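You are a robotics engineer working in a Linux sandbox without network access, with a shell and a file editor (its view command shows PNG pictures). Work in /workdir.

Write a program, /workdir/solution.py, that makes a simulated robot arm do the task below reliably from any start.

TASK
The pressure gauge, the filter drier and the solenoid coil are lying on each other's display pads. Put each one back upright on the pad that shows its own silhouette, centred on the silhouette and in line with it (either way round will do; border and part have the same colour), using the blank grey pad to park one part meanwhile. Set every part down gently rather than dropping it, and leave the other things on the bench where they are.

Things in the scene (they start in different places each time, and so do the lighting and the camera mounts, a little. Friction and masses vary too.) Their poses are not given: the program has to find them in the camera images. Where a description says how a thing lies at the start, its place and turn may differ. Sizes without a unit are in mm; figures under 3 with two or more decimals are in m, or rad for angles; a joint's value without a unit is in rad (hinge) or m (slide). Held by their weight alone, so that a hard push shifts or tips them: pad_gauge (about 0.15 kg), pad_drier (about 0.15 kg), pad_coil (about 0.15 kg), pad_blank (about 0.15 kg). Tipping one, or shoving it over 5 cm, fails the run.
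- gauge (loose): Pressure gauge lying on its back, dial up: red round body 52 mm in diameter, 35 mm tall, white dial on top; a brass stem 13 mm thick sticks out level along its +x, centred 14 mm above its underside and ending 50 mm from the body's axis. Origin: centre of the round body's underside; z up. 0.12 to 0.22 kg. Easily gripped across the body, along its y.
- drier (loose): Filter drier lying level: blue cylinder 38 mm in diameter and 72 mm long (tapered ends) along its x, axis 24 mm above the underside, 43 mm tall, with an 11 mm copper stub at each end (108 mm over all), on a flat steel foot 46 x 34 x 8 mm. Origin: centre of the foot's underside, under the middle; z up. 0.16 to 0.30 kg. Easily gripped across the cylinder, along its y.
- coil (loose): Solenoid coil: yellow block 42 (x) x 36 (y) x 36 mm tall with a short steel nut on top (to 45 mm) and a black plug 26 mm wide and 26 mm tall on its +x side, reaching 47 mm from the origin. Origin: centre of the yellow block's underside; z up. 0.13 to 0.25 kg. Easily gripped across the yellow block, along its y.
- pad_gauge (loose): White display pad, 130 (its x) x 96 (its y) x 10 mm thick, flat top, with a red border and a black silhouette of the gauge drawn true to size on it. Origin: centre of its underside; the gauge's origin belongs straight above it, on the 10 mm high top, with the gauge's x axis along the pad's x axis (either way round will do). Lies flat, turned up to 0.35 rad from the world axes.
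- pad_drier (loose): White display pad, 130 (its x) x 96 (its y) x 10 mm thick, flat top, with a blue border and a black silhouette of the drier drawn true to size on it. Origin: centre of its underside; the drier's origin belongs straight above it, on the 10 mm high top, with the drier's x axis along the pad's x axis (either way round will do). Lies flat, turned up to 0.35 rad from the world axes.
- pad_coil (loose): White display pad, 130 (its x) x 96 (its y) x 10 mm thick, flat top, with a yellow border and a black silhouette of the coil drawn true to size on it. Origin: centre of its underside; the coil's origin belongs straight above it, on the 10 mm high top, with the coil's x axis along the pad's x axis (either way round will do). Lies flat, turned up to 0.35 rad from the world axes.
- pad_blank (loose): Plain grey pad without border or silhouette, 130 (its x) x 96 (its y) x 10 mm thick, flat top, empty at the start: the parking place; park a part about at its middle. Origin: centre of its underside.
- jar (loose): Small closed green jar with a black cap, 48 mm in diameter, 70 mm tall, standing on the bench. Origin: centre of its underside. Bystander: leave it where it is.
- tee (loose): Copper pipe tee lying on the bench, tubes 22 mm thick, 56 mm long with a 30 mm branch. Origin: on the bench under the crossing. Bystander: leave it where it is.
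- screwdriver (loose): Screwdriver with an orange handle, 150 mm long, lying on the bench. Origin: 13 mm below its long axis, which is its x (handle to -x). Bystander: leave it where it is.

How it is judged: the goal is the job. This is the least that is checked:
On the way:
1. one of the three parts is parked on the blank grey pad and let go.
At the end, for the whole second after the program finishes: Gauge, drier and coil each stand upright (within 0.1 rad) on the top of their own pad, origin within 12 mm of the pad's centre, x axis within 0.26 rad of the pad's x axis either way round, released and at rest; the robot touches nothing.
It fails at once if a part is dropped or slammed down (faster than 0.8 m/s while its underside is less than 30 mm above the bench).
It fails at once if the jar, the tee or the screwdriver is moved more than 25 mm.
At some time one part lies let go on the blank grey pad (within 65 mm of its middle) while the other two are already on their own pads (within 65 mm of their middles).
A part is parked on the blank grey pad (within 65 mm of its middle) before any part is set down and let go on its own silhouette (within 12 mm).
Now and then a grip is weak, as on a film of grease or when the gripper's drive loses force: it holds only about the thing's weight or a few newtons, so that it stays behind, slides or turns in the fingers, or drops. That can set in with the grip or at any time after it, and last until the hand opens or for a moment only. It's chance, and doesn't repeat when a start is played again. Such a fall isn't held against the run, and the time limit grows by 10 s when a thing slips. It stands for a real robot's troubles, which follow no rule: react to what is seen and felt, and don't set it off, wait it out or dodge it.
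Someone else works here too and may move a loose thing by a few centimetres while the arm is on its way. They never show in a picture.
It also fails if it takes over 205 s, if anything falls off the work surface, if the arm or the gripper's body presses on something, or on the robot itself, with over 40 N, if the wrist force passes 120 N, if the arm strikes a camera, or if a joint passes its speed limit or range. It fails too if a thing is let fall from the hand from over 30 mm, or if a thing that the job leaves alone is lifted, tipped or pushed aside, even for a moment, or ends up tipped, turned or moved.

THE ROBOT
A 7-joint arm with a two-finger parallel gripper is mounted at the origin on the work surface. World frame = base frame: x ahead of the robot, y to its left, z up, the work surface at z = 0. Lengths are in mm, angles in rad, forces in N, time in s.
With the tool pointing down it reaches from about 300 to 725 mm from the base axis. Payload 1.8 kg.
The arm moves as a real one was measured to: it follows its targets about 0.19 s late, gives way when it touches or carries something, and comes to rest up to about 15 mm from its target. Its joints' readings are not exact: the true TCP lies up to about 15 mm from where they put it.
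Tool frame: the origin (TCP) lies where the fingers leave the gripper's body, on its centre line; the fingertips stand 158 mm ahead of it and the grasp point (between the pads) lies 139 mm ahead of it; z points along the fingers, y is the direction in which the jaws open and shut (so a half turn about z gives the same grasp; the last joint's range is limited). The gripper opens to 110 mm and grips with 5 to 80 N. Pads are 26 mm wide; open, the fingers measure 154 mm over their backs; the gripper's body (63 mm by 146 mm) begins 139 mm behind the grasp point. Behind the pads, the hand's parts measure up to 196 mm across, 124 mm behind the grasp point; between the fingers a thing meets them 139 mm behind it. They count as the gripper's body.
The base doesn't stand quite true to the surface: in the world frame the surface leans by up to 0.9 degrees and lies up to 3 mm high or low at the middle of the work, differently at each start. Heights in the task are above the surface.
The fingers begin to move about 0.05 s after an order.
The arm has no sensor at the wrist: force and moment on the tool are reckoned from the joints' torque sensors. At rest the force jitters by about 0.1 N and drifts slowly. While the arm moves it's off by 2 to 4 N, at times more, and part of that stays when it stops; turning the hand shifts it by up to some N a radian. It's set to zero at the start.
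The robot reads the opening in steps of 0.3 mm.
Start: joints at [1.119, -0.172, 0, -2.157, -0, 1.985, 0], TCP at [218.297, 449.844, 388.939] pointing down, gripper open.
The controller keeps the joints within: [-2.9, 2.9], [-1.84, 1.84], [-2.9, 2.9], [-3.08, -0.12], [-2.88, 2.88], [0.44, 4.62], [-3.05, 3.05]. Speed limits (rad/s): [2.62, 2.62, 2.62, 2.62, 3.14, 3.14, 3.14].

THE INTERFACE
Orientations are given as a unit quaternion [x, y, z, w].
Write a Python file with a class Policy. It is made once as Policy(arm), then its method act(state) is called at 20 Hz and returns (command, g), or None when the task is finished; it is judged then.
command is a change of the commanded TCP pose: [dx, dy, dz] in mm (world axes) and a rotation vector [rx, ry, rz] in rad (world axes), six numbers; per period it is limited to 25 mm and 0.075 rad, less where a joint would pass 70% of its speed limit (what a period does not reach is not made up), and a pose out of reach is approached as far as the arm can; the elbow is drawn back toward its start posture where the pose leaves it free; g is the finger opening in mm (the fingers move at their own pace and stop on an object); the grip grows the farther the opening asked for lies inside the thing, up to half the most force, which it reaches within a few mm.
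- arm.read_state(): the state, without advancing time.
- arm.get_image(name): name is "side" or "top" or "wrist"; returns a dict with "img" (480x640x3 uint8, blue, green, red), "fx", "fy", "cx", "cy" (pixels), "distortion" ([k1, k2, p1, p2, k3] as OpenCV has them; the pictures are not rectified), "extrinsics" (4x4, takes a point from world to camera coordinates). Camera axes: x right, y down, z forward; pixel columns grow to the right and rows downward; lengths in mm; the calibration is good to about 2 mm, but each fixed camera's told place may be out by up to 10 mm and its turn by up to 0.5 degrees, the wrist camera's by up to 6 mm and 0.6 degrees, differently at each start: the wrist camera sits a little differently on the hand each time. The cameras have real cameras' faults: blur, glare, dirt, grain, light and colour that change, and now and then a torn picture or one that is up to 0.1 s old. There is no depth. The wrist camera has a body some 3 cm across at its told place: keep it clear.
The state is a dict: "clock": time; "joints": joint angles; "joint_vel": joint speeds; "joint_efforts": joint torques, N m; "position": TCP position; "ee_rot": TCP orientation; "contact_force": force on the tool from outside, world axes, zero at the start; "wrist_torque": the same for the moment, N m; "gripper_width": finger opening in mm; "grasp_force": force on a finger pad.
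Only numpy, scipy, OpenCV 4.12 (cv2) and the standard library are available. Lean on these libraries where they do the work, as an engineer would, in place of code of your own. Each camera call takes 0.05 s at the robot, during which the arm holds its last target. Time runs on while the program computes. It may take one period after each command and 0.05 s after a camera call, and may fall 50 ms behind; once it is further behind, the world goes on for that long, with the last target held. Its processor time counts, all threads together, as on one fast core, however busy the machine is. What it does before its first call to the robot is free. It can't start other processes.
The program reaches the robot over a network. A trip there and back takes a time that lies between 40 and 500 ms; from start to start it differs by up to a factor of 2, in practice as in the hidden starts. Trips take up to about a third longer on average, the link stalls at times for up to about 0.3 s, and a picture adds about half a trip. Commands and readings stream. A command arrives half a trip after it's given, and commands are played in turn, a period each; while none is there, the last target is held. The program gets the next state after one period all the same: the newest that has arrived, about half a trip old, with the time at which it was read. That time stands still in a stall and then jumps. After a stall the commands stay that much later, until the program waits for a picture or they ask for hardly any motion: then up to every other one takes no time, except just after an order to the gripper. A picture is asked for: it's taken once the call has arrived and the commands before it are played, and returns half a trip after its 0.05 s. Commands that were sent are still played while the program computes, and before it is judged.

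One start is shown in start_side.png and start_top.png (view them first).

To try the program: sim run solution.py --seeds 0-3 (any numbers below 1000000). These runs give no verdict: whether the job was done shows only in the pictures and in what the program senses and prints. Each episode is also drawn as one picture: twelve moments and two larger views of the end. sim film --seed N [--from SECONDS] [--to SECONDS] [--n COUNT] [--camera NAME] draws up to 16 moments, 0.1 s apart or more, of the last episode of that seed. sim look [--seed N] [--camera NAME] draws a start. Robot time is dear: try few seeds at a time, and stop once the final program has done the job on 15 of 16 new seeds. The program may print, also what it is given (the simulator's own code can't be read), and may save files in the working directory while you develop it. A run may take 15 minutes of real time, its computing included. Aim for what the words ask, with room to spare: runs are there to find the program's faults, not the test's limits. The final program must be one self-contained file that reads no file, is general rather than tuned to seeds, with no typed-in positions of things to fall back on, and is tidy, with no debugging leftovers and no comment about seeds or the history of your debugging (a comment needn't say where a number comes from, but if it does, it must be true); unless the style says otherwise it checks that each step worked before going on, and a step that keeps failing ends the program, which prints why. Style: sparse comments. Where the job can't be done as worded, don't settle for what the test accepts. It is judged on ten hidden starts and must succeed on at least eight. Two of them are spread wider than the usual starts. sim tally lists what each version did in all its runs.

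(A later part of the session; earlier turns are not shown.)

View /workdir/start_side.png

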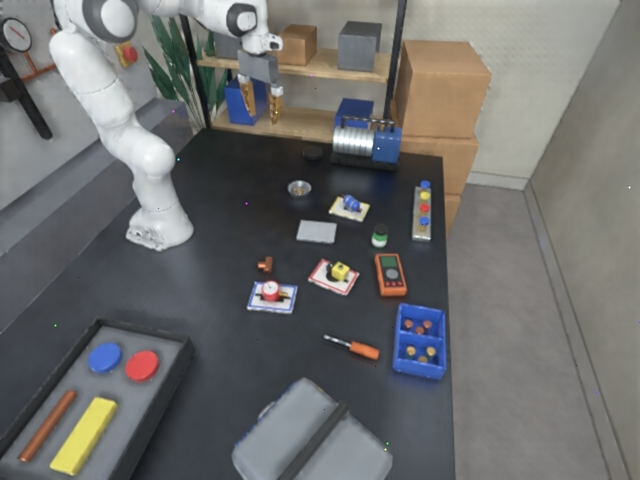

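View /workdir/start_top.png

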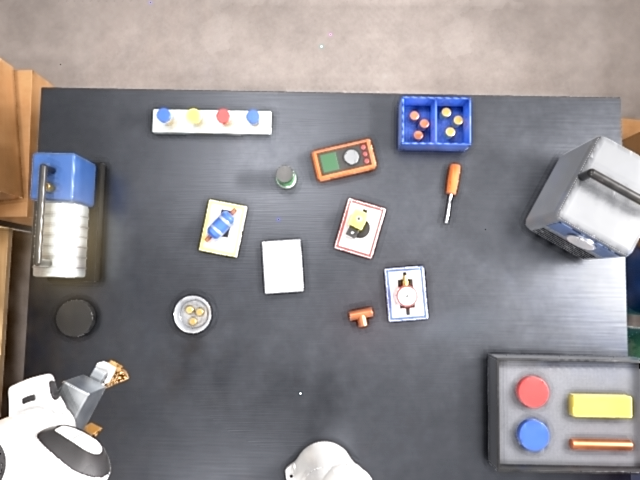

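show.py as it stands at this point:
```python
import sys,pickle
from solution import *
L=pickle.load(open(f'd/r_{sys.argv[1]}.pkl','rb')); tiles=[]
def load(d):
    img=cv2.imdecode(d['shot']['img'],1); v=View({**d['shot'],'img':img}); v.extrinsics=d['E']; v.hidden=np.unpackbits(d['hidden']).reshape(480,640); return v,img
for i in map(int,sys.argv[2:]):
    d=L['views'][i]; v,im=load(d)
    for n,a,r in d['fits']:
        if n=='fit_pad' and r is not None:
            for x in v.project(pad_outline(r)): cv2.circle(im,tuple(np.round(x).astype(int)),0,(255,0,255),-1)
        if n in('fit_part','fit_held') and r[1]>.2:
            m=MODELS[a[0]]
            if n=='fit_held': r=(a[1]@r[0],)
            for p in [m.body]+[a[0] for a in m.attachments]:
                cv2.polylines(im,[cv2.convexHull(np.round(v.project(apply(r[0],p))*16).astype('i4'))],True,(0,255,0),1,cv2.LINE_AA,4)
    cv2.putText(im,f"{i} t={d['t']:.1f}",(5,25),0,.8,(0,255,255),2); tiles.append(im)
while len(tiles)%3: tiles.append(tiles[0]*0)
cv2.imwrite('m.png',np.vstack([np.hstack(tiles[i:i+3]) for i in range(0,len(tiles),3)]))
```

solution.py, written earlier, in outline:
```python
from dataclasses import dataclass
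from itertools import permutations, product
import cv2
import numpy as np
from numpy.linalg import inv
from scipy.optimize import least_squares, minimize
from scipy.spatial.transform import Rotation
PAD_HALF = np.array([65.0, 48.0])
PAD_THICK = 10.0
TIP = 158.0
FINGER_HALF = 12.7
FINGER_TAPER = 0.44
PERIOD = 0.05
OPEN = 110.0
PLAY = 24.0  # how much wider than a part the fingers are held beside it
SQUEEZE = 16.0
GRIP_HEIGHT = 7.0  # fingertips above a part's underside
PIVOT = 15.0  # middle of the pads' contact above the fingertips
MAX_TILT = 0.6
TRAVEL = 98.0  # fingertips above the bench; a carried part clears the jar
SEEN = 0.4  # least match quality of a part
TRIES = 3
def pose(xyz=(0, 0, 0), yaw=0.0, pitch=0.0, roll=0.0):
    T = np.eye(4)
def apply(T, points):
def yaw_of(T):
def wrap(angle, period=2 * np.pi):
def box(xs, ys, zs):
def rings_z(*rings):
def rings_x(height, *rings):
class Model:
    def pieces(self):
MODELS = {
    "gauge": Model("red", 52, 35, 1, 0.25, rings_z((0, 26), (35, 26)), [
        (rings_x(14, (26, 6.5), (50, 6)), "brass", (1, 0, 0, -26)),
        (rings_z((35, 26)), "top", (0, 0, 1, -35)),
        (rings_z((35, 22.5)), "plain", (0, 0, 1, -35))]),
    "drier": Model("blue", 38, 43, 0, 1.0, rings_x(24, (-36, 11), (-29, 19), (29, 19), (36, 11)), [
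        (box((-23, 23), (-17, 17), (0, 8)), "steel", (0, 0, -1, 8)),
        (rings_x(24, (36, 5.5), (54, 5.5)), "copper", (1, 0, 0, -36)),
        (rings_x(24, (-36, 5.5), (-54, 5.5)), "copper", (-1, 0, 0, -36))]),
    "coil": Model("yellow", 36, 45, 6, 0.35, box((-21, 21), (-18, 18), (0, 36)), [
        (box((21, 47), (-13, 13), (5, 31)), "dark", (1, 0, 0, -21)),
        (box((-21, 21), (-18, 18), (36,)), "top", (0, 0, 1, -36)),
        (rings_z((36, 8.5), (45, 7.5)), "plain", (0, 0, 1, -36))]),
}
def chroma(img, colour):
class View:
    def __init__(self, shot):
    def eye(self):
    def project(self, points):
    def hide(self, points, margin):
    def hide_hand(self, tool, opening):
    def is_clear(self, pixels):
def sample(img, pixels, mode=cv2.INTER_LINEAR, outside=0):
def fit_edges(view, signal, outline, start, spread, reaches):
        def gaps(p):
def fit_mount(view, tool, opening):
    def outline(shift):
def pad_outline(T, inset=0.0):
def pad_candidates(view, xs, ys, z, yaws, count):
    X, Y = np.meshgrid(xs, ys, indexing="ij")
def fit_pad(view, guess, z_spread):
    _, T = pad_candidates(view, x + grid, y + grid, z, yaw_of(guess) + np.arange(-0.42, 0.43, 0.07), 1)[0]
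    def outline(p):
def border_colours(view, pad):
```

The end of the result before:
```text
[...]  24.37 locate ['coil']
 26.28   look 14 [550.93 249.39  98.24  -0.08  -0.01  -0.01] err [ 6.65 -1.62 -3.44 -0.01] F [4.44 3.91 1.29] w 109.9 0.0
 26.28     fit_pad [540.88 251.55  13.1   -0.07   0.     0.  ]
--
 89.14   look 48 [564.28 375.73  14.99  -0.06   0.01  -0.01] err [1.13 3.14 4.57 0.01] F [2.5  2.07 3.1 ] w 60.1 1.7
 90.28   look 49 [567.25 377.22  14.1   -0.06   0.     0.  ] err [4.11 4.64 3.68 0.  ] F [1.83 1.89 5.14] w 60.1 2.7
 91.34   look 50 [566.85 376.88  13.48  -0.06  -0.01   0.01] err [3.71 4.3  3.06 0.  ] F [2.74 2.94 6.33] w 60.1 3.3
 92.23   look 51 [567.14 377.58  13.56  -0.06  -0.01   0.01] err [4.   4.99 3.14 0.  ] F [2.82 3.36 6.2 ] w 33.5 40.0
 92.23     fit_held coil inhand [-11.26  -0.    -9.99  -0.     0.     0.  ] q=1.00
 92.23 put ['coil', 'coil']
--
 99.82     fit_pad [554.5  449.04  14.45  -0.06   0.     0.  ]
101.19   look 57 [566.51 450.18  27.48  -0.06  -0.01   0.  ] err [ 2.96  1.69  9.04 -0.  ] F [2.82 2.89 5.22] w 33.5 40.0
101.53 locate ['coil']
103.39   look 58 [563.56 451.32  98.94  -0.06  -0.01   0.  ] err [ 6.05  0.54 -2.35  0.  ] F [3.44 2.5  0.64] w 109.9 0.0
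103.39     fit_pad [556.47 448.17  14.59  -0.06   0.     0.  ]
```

```bash
cd /workdir; awk '$1>78 && $1<93' d/r_1219f.txt | cut -c1-150; awk '$1<24' d/r_b20a2.txt | cut -c1-150; python3 show.py b20a2 34 35 36 53; cp m.png a.png; python3 show.py e3854 19 20 21 22 30 25; cp m.png b.png; python3 show.py 1219f 45 46 47; python3 -c "
import cv2,numpy as np
cv2.imwrite('m.png',np.vstack([cv2.imread(f) for f in ('a.png','b.png','m.png')]))"
```

View /workdir/m.png

```text
 79.19   look 44 [552.6  316.17  21.69  -0.06  -0.31   0.  ] err [-3.43 -2.46 -1.37  0.01] F [1.13 1.95 0.14] w 33.7 40.0
 79.19     fit_held coil inhand [-17.86  -0.     1.79   0.     0.31  -0.  ] q=0.89
 79.19     fit_pad [540.45 383.97  14.13  -0.07   0.     0.  ]
 83.34   look 45 [560.93 376.48  21.99  -0.06  -0.32   0.  ] err [ 2.98 -6.28 10.09  0.01] F [ 1.22 -0.11  5.1 ] w 33.7 40.0
 83.67 locate ['coil']
 85.78   look 46 [545.91 368.86  99.4   -0.07  -0.02  -0.01] err [ 2.46 -8.64 -2.07 -0.01] F [3.84 0.92 0.32] w 109.9 0.0
 85.78     fit_pad [552.62 444.5   14.45  -0.05   0.     0.  ]
 85.78     fit_part coil [559.98 373.52  14.45  -0.05   0.     0.  ] q=0.96
 85.78     fit_part coil [557.59 372.71   3.41  -0.06   0.     0.  ] q=0.99
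 85.78 pick ['coil']
 87.36   look 47 [557.37 371.26  59.57  -0.05   0.02  -0.02] err [-6.22 -1.12 -0.84  0.  ] F [ 2.35  2.53 -0.04] w 60.1 0.0
 87.36     fit_part coil [557.16 372.96   3.42  -0.06   0.     0.  ] q=0.99
 89.14   look 48 [564.28 375.73  14.99  -0.06   0.01  -0.01] err [1.13 3.14 4.57 0.01] F [2.5  2.07 3.1 ] w 60.1 1.7
 90.28   look 49 [567.25 377.22  14.1   -0.06   0.     0.  ] err [4.11 4.64 3.68 0.  ] F [1.83 1.89 5.14] w 60.1 2.7
 91.34   look 50 [566.85 376.88  13.48  -0.06  -0.01   0.01] err [3.71 4.3  3.06 0.  ] F [2.74 2.94 6.33] w 60.1 3.3
 92.23   look 51 [567.14 377.58  13.56  -0.06  -0.01   0.01] err [4.   4.99 3.14 0.  ] F [2.82 3.36 6.2 ] w 33.5 40.0
 92.23     fit_held coil inhand [-11.26  -0.    -9.99  -0.     0.     0.  ] q=1.00
 92.23 put ['coil', 'coil']
  2.12     fit_mount (array([-5.63,  2.67,  6.77]), np.float64(0.8))
  4.59   look 3 [496.3  289.02 110.21   0.22   0.01  -0.02] err [ -3.7  -10.98  -2.79   0.02] F [-0.81 -0.76  1.09] w 109.9 0.0
  4.59     fit_pad [512.58 301.34  11.78   0.19   0.     0.  ]
  4.59     fit_part gauge [425.17 333.03  11.78   1.47   0.     0.  ] q=0.00
  4.59     fit_part drier [400.33 381.35  11.78   0.56   0.     0.  ] q=0.00
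  4.59     fit_part coil [446.46 368.14  11.78   0.31   0.     0.  ] q=0.00
  6.83   look 4 [547.41  93.75 109.46  -0.28   0.01  -0.02] err [ 2.41 -8.25 -3.54  0.02] F [-1.56  1.19  0.02] w 109.9 0.0
  6.83     fit_pad [554.57 100.51  14.44  -0.34   0.     0.  ]
  6.83     fit_part gauge [528.75  95.95  14.44   1.21   0.     0.  ] q=0.11
  6.83     fit_part drier [536.83 202.33  14.44   1.39   0.     0.  ] q=0.00
  6.83     fit_part coil [533.05 119.22  14.44  -1.42   0.     0.  ] q=0.95
  8.98   look 5 [464.05 -43.28 110.88  -0.03   0.02   0.01] err [ 0.05 -1.28 -2.12 -0.03] F [-1.91 -0.   -0.12] w 109.9 0.0
  8.98     fit_pad [471.13 -46.93  13.53  -0.     0.     0.  ]
  8.98     fit_part gauge [521.94 -21.56  13.53  -1.36   0.     0.  ] q=0.07
  8.98     fit_part drier [480.69 -37.    13.53   2.86   0.     0.  ] q=0.78
  8.98     fit_part coil [517.63 -23.46  13.53   1.55   0.     0.  ] q=0.32
 11.18   look 6 [ 555.54 -221.83  109.77   -0.31   -0.01   -0.02] err [-4.46 -5.83 -3.23 -0.01] F [-1.79 -0.62  0.35] w 109.9 0.0
 11.18     fit_pad [ 562.52 -225.34   17.44   -0.27    0.      0.  ]
 11.18     fit_part gauge [ 566.87 -224.08   17.44   -0.64    0.      0.  ] q=0.90
 11.18     fit_part drier [ 537.18 -109.47   17.44    2.13    0.      0.  ] q=0.00
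 11.18     fit_part coil [ 533.02 -116.48   17.44   -2.32    0.      0.  ] q=0.00
 11.18 transfer ['gauge', 'blank']
 11.18 locate ['gauge']
 12.97   look 7 [ 562.68 -225.55  102.63   -0.62   -0.01   -0.01] err [-4.19 -1.47 -2.5   0.02] F [-1.46  1.36 -0.02] w 109.9 0.0
 12.97     fit_pad [ 562.07 -225.06   16.7    -0.27    0.      0.  ]
 12.97     fit_part gauge [ 566.72 -224.28   16.7    -0.64    0.      0.  ] q=0.96
 12.97 pick ['gauge']
 14.68   look 8 [ 563.05 -223.43   62.56   -0.64    0.02   -0.01] err [-4.48  1.44 -1.14 -0.  ] F [-1.85  1.75  1.89] w 75.9 0.0
 14.68     fit_pad [ 562.26 -224.23   16.7    -0.27    0.      0.  ]
 14.68     fit_part gauge [ 567.02 -223.35   16.7    -0.64    0.      0.  ] q=0.95
 16.65   look 9 [ 571.34 -222.74   24.97   -0.65    0.01    0.01] err [ 3.52  1.2   1.27 -0.01] F [-1.    1.24  1.16] w 75.9 0.0
 17.93   look 10 [ 572.4  -222.47   23.07   -0.65    0.01    0.01] err [ 4.58  1.48 -0.63 -0.01] F [-0.67  1.52  0.3 ] w 75.9 0.0
 19.20   look 11 [ 569.75 -224.91   20.36   -0.64    0.     -0.  ] err [ 1.94 -0.96 -3.35 -0.  ] F [0.02 2.47 0.48] w 75.9 0.0
 20.38   look 12 [ 569.86 -224.98   20.68   -0.64    0.     -0.  ] err [ 2.05 -1.04 -3.03 -0.  ] F [0.29 2.38 0.31] w 49.0 40.0
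 20.38     fit_held gauge inhand [-2.9  -0.   -3.98  0.    0.    0.  ] q=0.96
 20.38 put ['gauge', 'blank']
```

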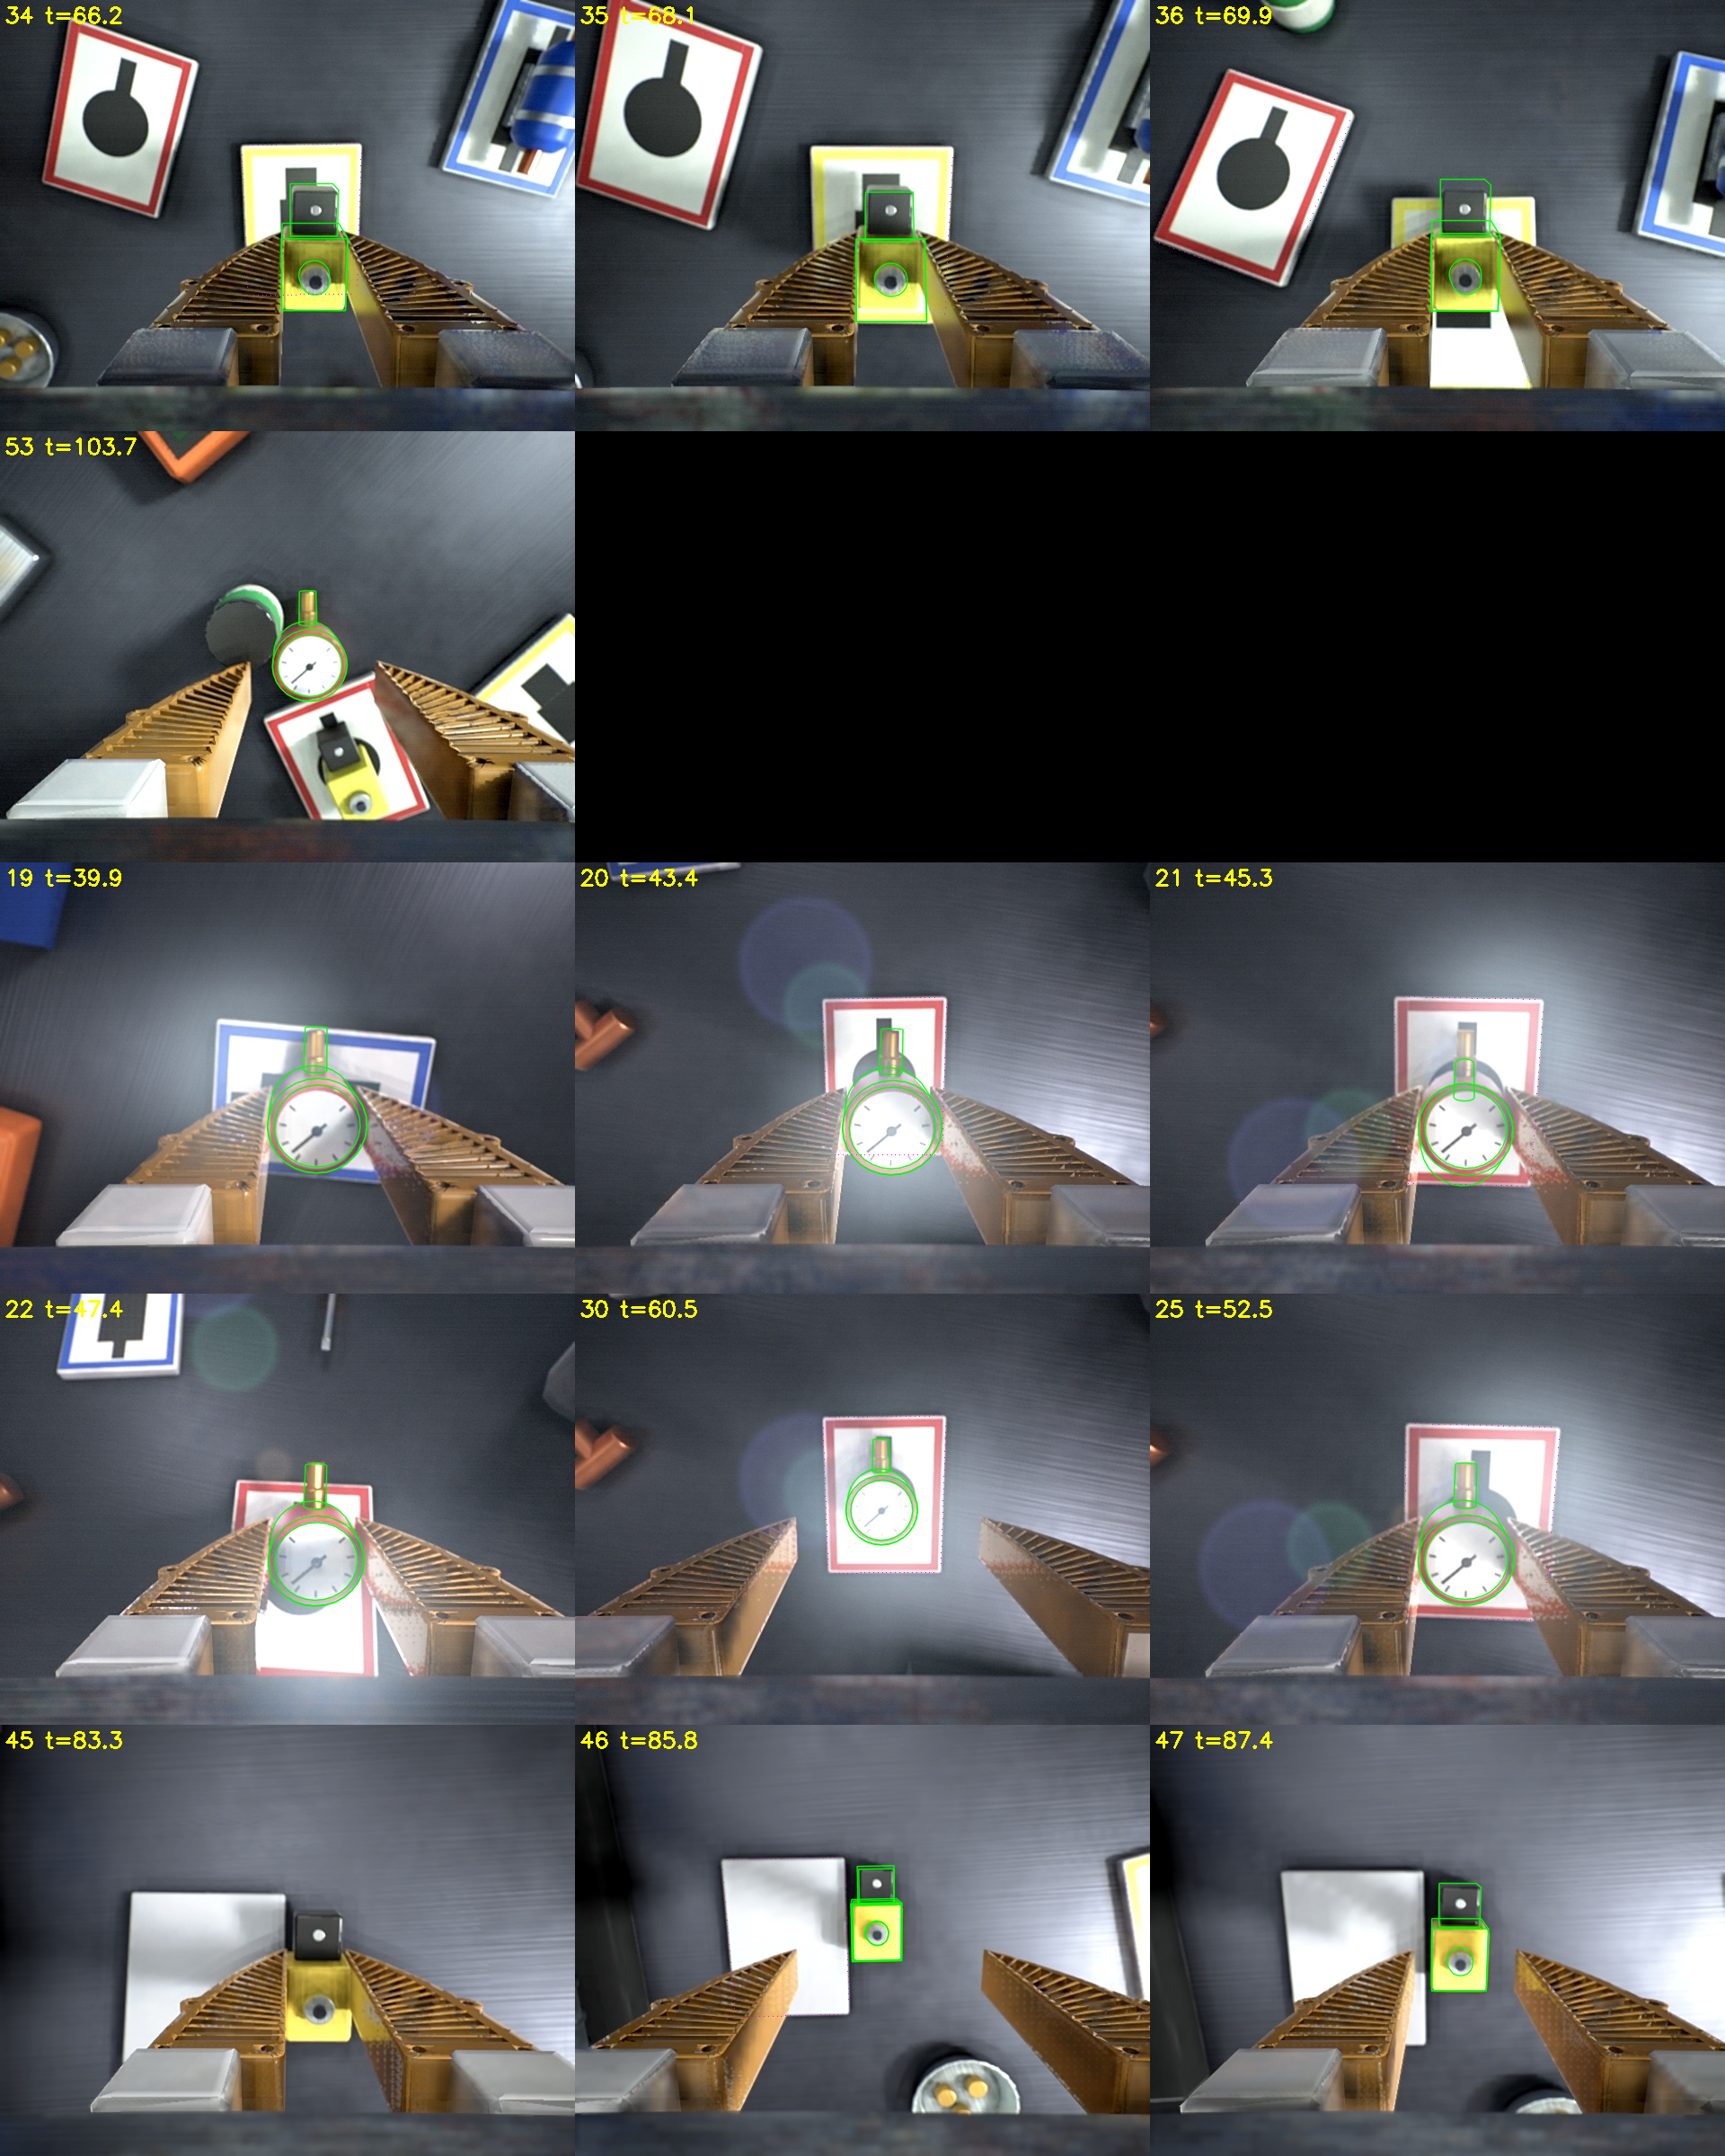

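```bash
cd /workdir; cat > lib.py <<'E'
import pickle,glob
from solution import *
np.set_printoptions(precision=2,suppress=True,linewidth=200)
def load(d):
    img=cv2.imdecode(d['shot']['img'],1); v=View({**d['shot'],'img':img}); v.extrinsics=d['E']; v.hidden=np.unpackbits(d['hidden']).reshape(480,640); return v
E
cat > t_h.py <<'E'
from lib import *
def detail(img):
    g=np.log(img.astype('f4')+25); g=g-cv2.GaussianBlur(g,(0,0),5); return g/np.sqrt(cv2.GaussianBlur((g*g).mean(2),(0,0),8)+1e-3)[...,None]
for f in sorted(glob.glob('d/r_*.pkl')):
    L=pickle.load(open(f,'rb')); ref=None; print(f); ms=[]
    for i,d in enumerate(L['views']):
        if d.get('width',0)>105 and i<8:
            v=View({**d['shot'],'img':cv2.imdecode(d['shot']['img'],1)}); ms.append(np.r_[fit_mount(v,Hand.matrix(d['here'])@Hand.TOOL,d['width'])])
        h=[x for x in d['fits'] if x[0]=='fit_held']
        if d.get('width',110)>58: 
            if ref is not None: print('  ',name,' '.join(out))
            ref=None
        if not h: continue
        v=load(d)
        if ref is None:
            name=h[0][1][0]; T=h[0][1][1]@h[0][2][0]; m=np.zeros((480,640),'u1')
            for p in MODELS[name].pieces:
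                if name=='drier' and len(p)==8: continue
                p=p.copy()
                if name!='drier': p=p[p[:,2]>8]
                cv2.fillConvexPoly(m,cv2.convexHull(np.round(v.project(apply(T,p))).astype('i4')),1)
            m=cv2.erode(m&(1-v.hidden),np.ones((5,5))); x,y,w,hh=cv2.boundingRect(m)
            ref=detail(v.img)[y:y+hh,x:x+w]; m=m[y:y+hh,x:x+w]; out=[]; continue
        r=cv2.matchTemplate(detail(v.img)[y-12:y+hh+12,x-12:x+w+12],ref,cv2.TM_CCOEFF_NORMED,mask=m)
        _,b,_,at=cv2.minMaxLoc(r); out.append(f'{b:.2f}({at[0]-12},{at[1]-12})')
    print('  mount',[x[0][2][0] for x in [L['views'][k]['fits'] for k in range(4)] if x and x[0][0]=='fit_mount'],*ms)
E
python3 t_h.py
```

```text
d/r_1219f.pkl
   coil 0.78(0,0) 0.86(0,0) 0.86(0,0)
   gauge 0.87(0,0) 0.89(0,0) 0.90(0,0) 0.91(0,0) 0.90(0,0)
   drier 0.80(-1,0) 0.80(-1,0) 0.86(-1,0) 0.87(-1,0)
   coil 0.79(0,0) 0.77(0,0) 0.85(0,-1) 0.80(0,-1) 0.79(0,-1)
   coil 0.83(0,-1) 0.81(0,-1) 0.81(0,-1) 0.81(0,-1) 0.81(0,-1)
  mount [array([-1.12,  4.34, -2.03])] [-0.87  4.28 -1.98  0.84] [-1.07  4.23 -2.35  0.9 ] [-0.95  4.21 -2.45  0.83] [-1.18  4.23 -2.48  0.84] [-1.27  4.18 -1.85  0.74]
d/r_16a0e.pkl
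   gauge 0.83(0,0) 0.91(0,0)
   drier 0.76(-1,0) 0.79(-1,0) 0.83(-1,0) 0.84(-1,0) 0.84(-1,0)
   coil 0.82(0,0) 0.93(0,0) 0.90(0,0) 0.91(0,0) 0.91(0,0)
   gauge 0.83(0,0) 0.89(0,0) 0.94(0,0) 0.93(0,0)
  mount [array([-2.56, -1.5 ,  2.85])] [-2.47 -0.47  1.04  0.71] [-2.53 -1.01 -0.72  0.74] [-2.46 -0.69  0.09  0.76] [-2.33 -0.71  0.97  0.8 ] [-2.29 -0.82  0.71  0.77]
d/r_1c38e.pkl
   coil 0.62(0,0) 0.60(0,0)
   gauge 0.75(0,0) 0.77(0,0) 0.76(0,0) 0.75(0,0)
   drier 0.81(-1,0) 0.78(-1,0) 0.81(-1,0) 0.82(-1,0) 0.83(-1,0)
   coil 0.70(0,0) 0.78(0,0) 0.81(0,0) 0.80(0,0)
  mount [array([-1.27,  2.57, -2.82])] [-1.45  2.82 -2.16  0.91] [-1.33  2.79 -2.72  0.91] [-1.21  2.6  -3.78  0.92] [-1.43  2.74 -2.94  0.88] [-1.42  2.46 -3.27  0.86]
d/r_37ecd.pkl
   gauge 0.85(0,0) 0.85(0,0) 0.87(0,0) 0.88(0,0)
   drier 0.82(0,0) 0.84(0,0) 0.86(0,0) 0.87(0,0) 0.88(0,0)
   coil 0.85(0,0) 0.92(0,0) 0.93(0,0) 0.93(0,0) 0.93(0,0)
   gauge 0.91(0,0) 0.95(0,0) 0.95(0,0)
  mount [array([ 0.76, -0.03, -3.  ])] [ 0.65  0.06 -2.86  0.84] [ 0.63  0.04 -2.77  0.89] [ 0.58 -0.01 -2.41  0.93] [ 0.53  0.   -3.17  0.91] [ 0.91  0.   -3.2   0.87]
d/r_48e50.pkl
   drier 0.39(0,1) 0.42(0,0) 0.46(0,1)
   coil 0.49(0,0) 0.59(0,0) 0.64(0,0) 0.64(0,0) 0.64(0,0)
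   gauge 0.87(0,0) 0.84(0,0) 0.86(0,0) 0.87(0,0) 0.87(0,0)
   drier 0.87(0,0) 0.87(0,0) 0.89(0,0) 0.89(0,0)
  mount [array([-3.88, -3.3 ,  3.86])] [-3.98 -3.21  4.77  0.93] [-3.97 -3.25  3.42  0.86] [-4.02 -3.12  4.05  0.87] [-4.27 -2.81  6.21  0.78] [-4.19 -3.12  4.44  0.74]
d/r_b20a2.pkl
   gauge 0.76(0,0) 0.84(0,0) 0.84(0,0)
   drier 0.81(0,0) 0.82(-1,0) 0.85(-1,0) 0.87(-1,0) 0.86(0,0)
   coil 0.62(0,1) 0.57(0,1) 0.56(-1,0) 0.57(-1,-2) 0.57(-1,-1)
   gauge 0.85(0,0) 0.87(0,0) 0.87(0,0) 0.87(0,0) 0.87(0,0)
   gauge 0.81(0,0) 0.80(0,0) 0.75(0,-1) 0.75(0,-1) 0.76(0,-1)
   gauge 0.86(0,0) 0.80(0,0) 0.74(0,-2) 0.74(0,-2) 0.74(0,-2)
  mount [array([-5.63,  2.67,  6.77])] [-4.88  2.77  2.44  0.73] [-5.32  3.2   3.4   0.73] [-5.47  3.02  3.5   0.79] [-5.23  3.01  2.47  0.81] [-5.16  3.48  3.75  0.7 ]
d/r_e3854.pkl
   coil 0.68(0,-1) 0.73(0,0)
   gauge 0.73(-1,0) 0.80(0,0) 0.75(0,0) 0.74(0,0) 0.75(0,0) 0.81(0,0) 0.76(0,0)
   drier 0.63(-3,0) 0.64(-3,0) 0.63(-3,0) 0.64(-3,0) 0.64(-3,0)
   coil 0.79(0,0) 0.79(0,0) 0.81(0,0)
   gauge 0.87(0,0) 0.92(0,0) 0.93(0,0)
  mount [array([-0.3 ,  3.43, -0.7 ])] [-0.44  3.51 -0.96  0.86] [-0.47  3.36 -1.42  0.86] [-0.5   3.44 -1.3   0.83] [-0.56  3.4  -1.13  0.83] [-0.68  3.49 -0.5   0.87]
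d/r_e98d7.pkl
   drier 
   drier 0.67(1,0) 0.71(1,0) 0.73(1,0)
   coil 0.70(0,0) 0.79(0,0) 0.82(0,0) 0.83(0,0) 0.82(0,0)
   gauge 0.89(0,0) 0.92(0,0) 0.90(0,0) 0.90(0,0)
   drier 0.77(-1,0) 0.80(-1,0) 0.83(-1,0) 0.83(-1,0) 0.85(-1,0)
  mount [array([-1.27, -0.71, -0.65])] [-1.51 -0.55 -0.56  0.84] [-1.42 -0.45 -1.12  0.83] [-1.27 -0.51 -1.53  0.79] [-1.32 -0.49 -0.5   0.74] [-1.15 -0.32 -0.7   0.73]
```

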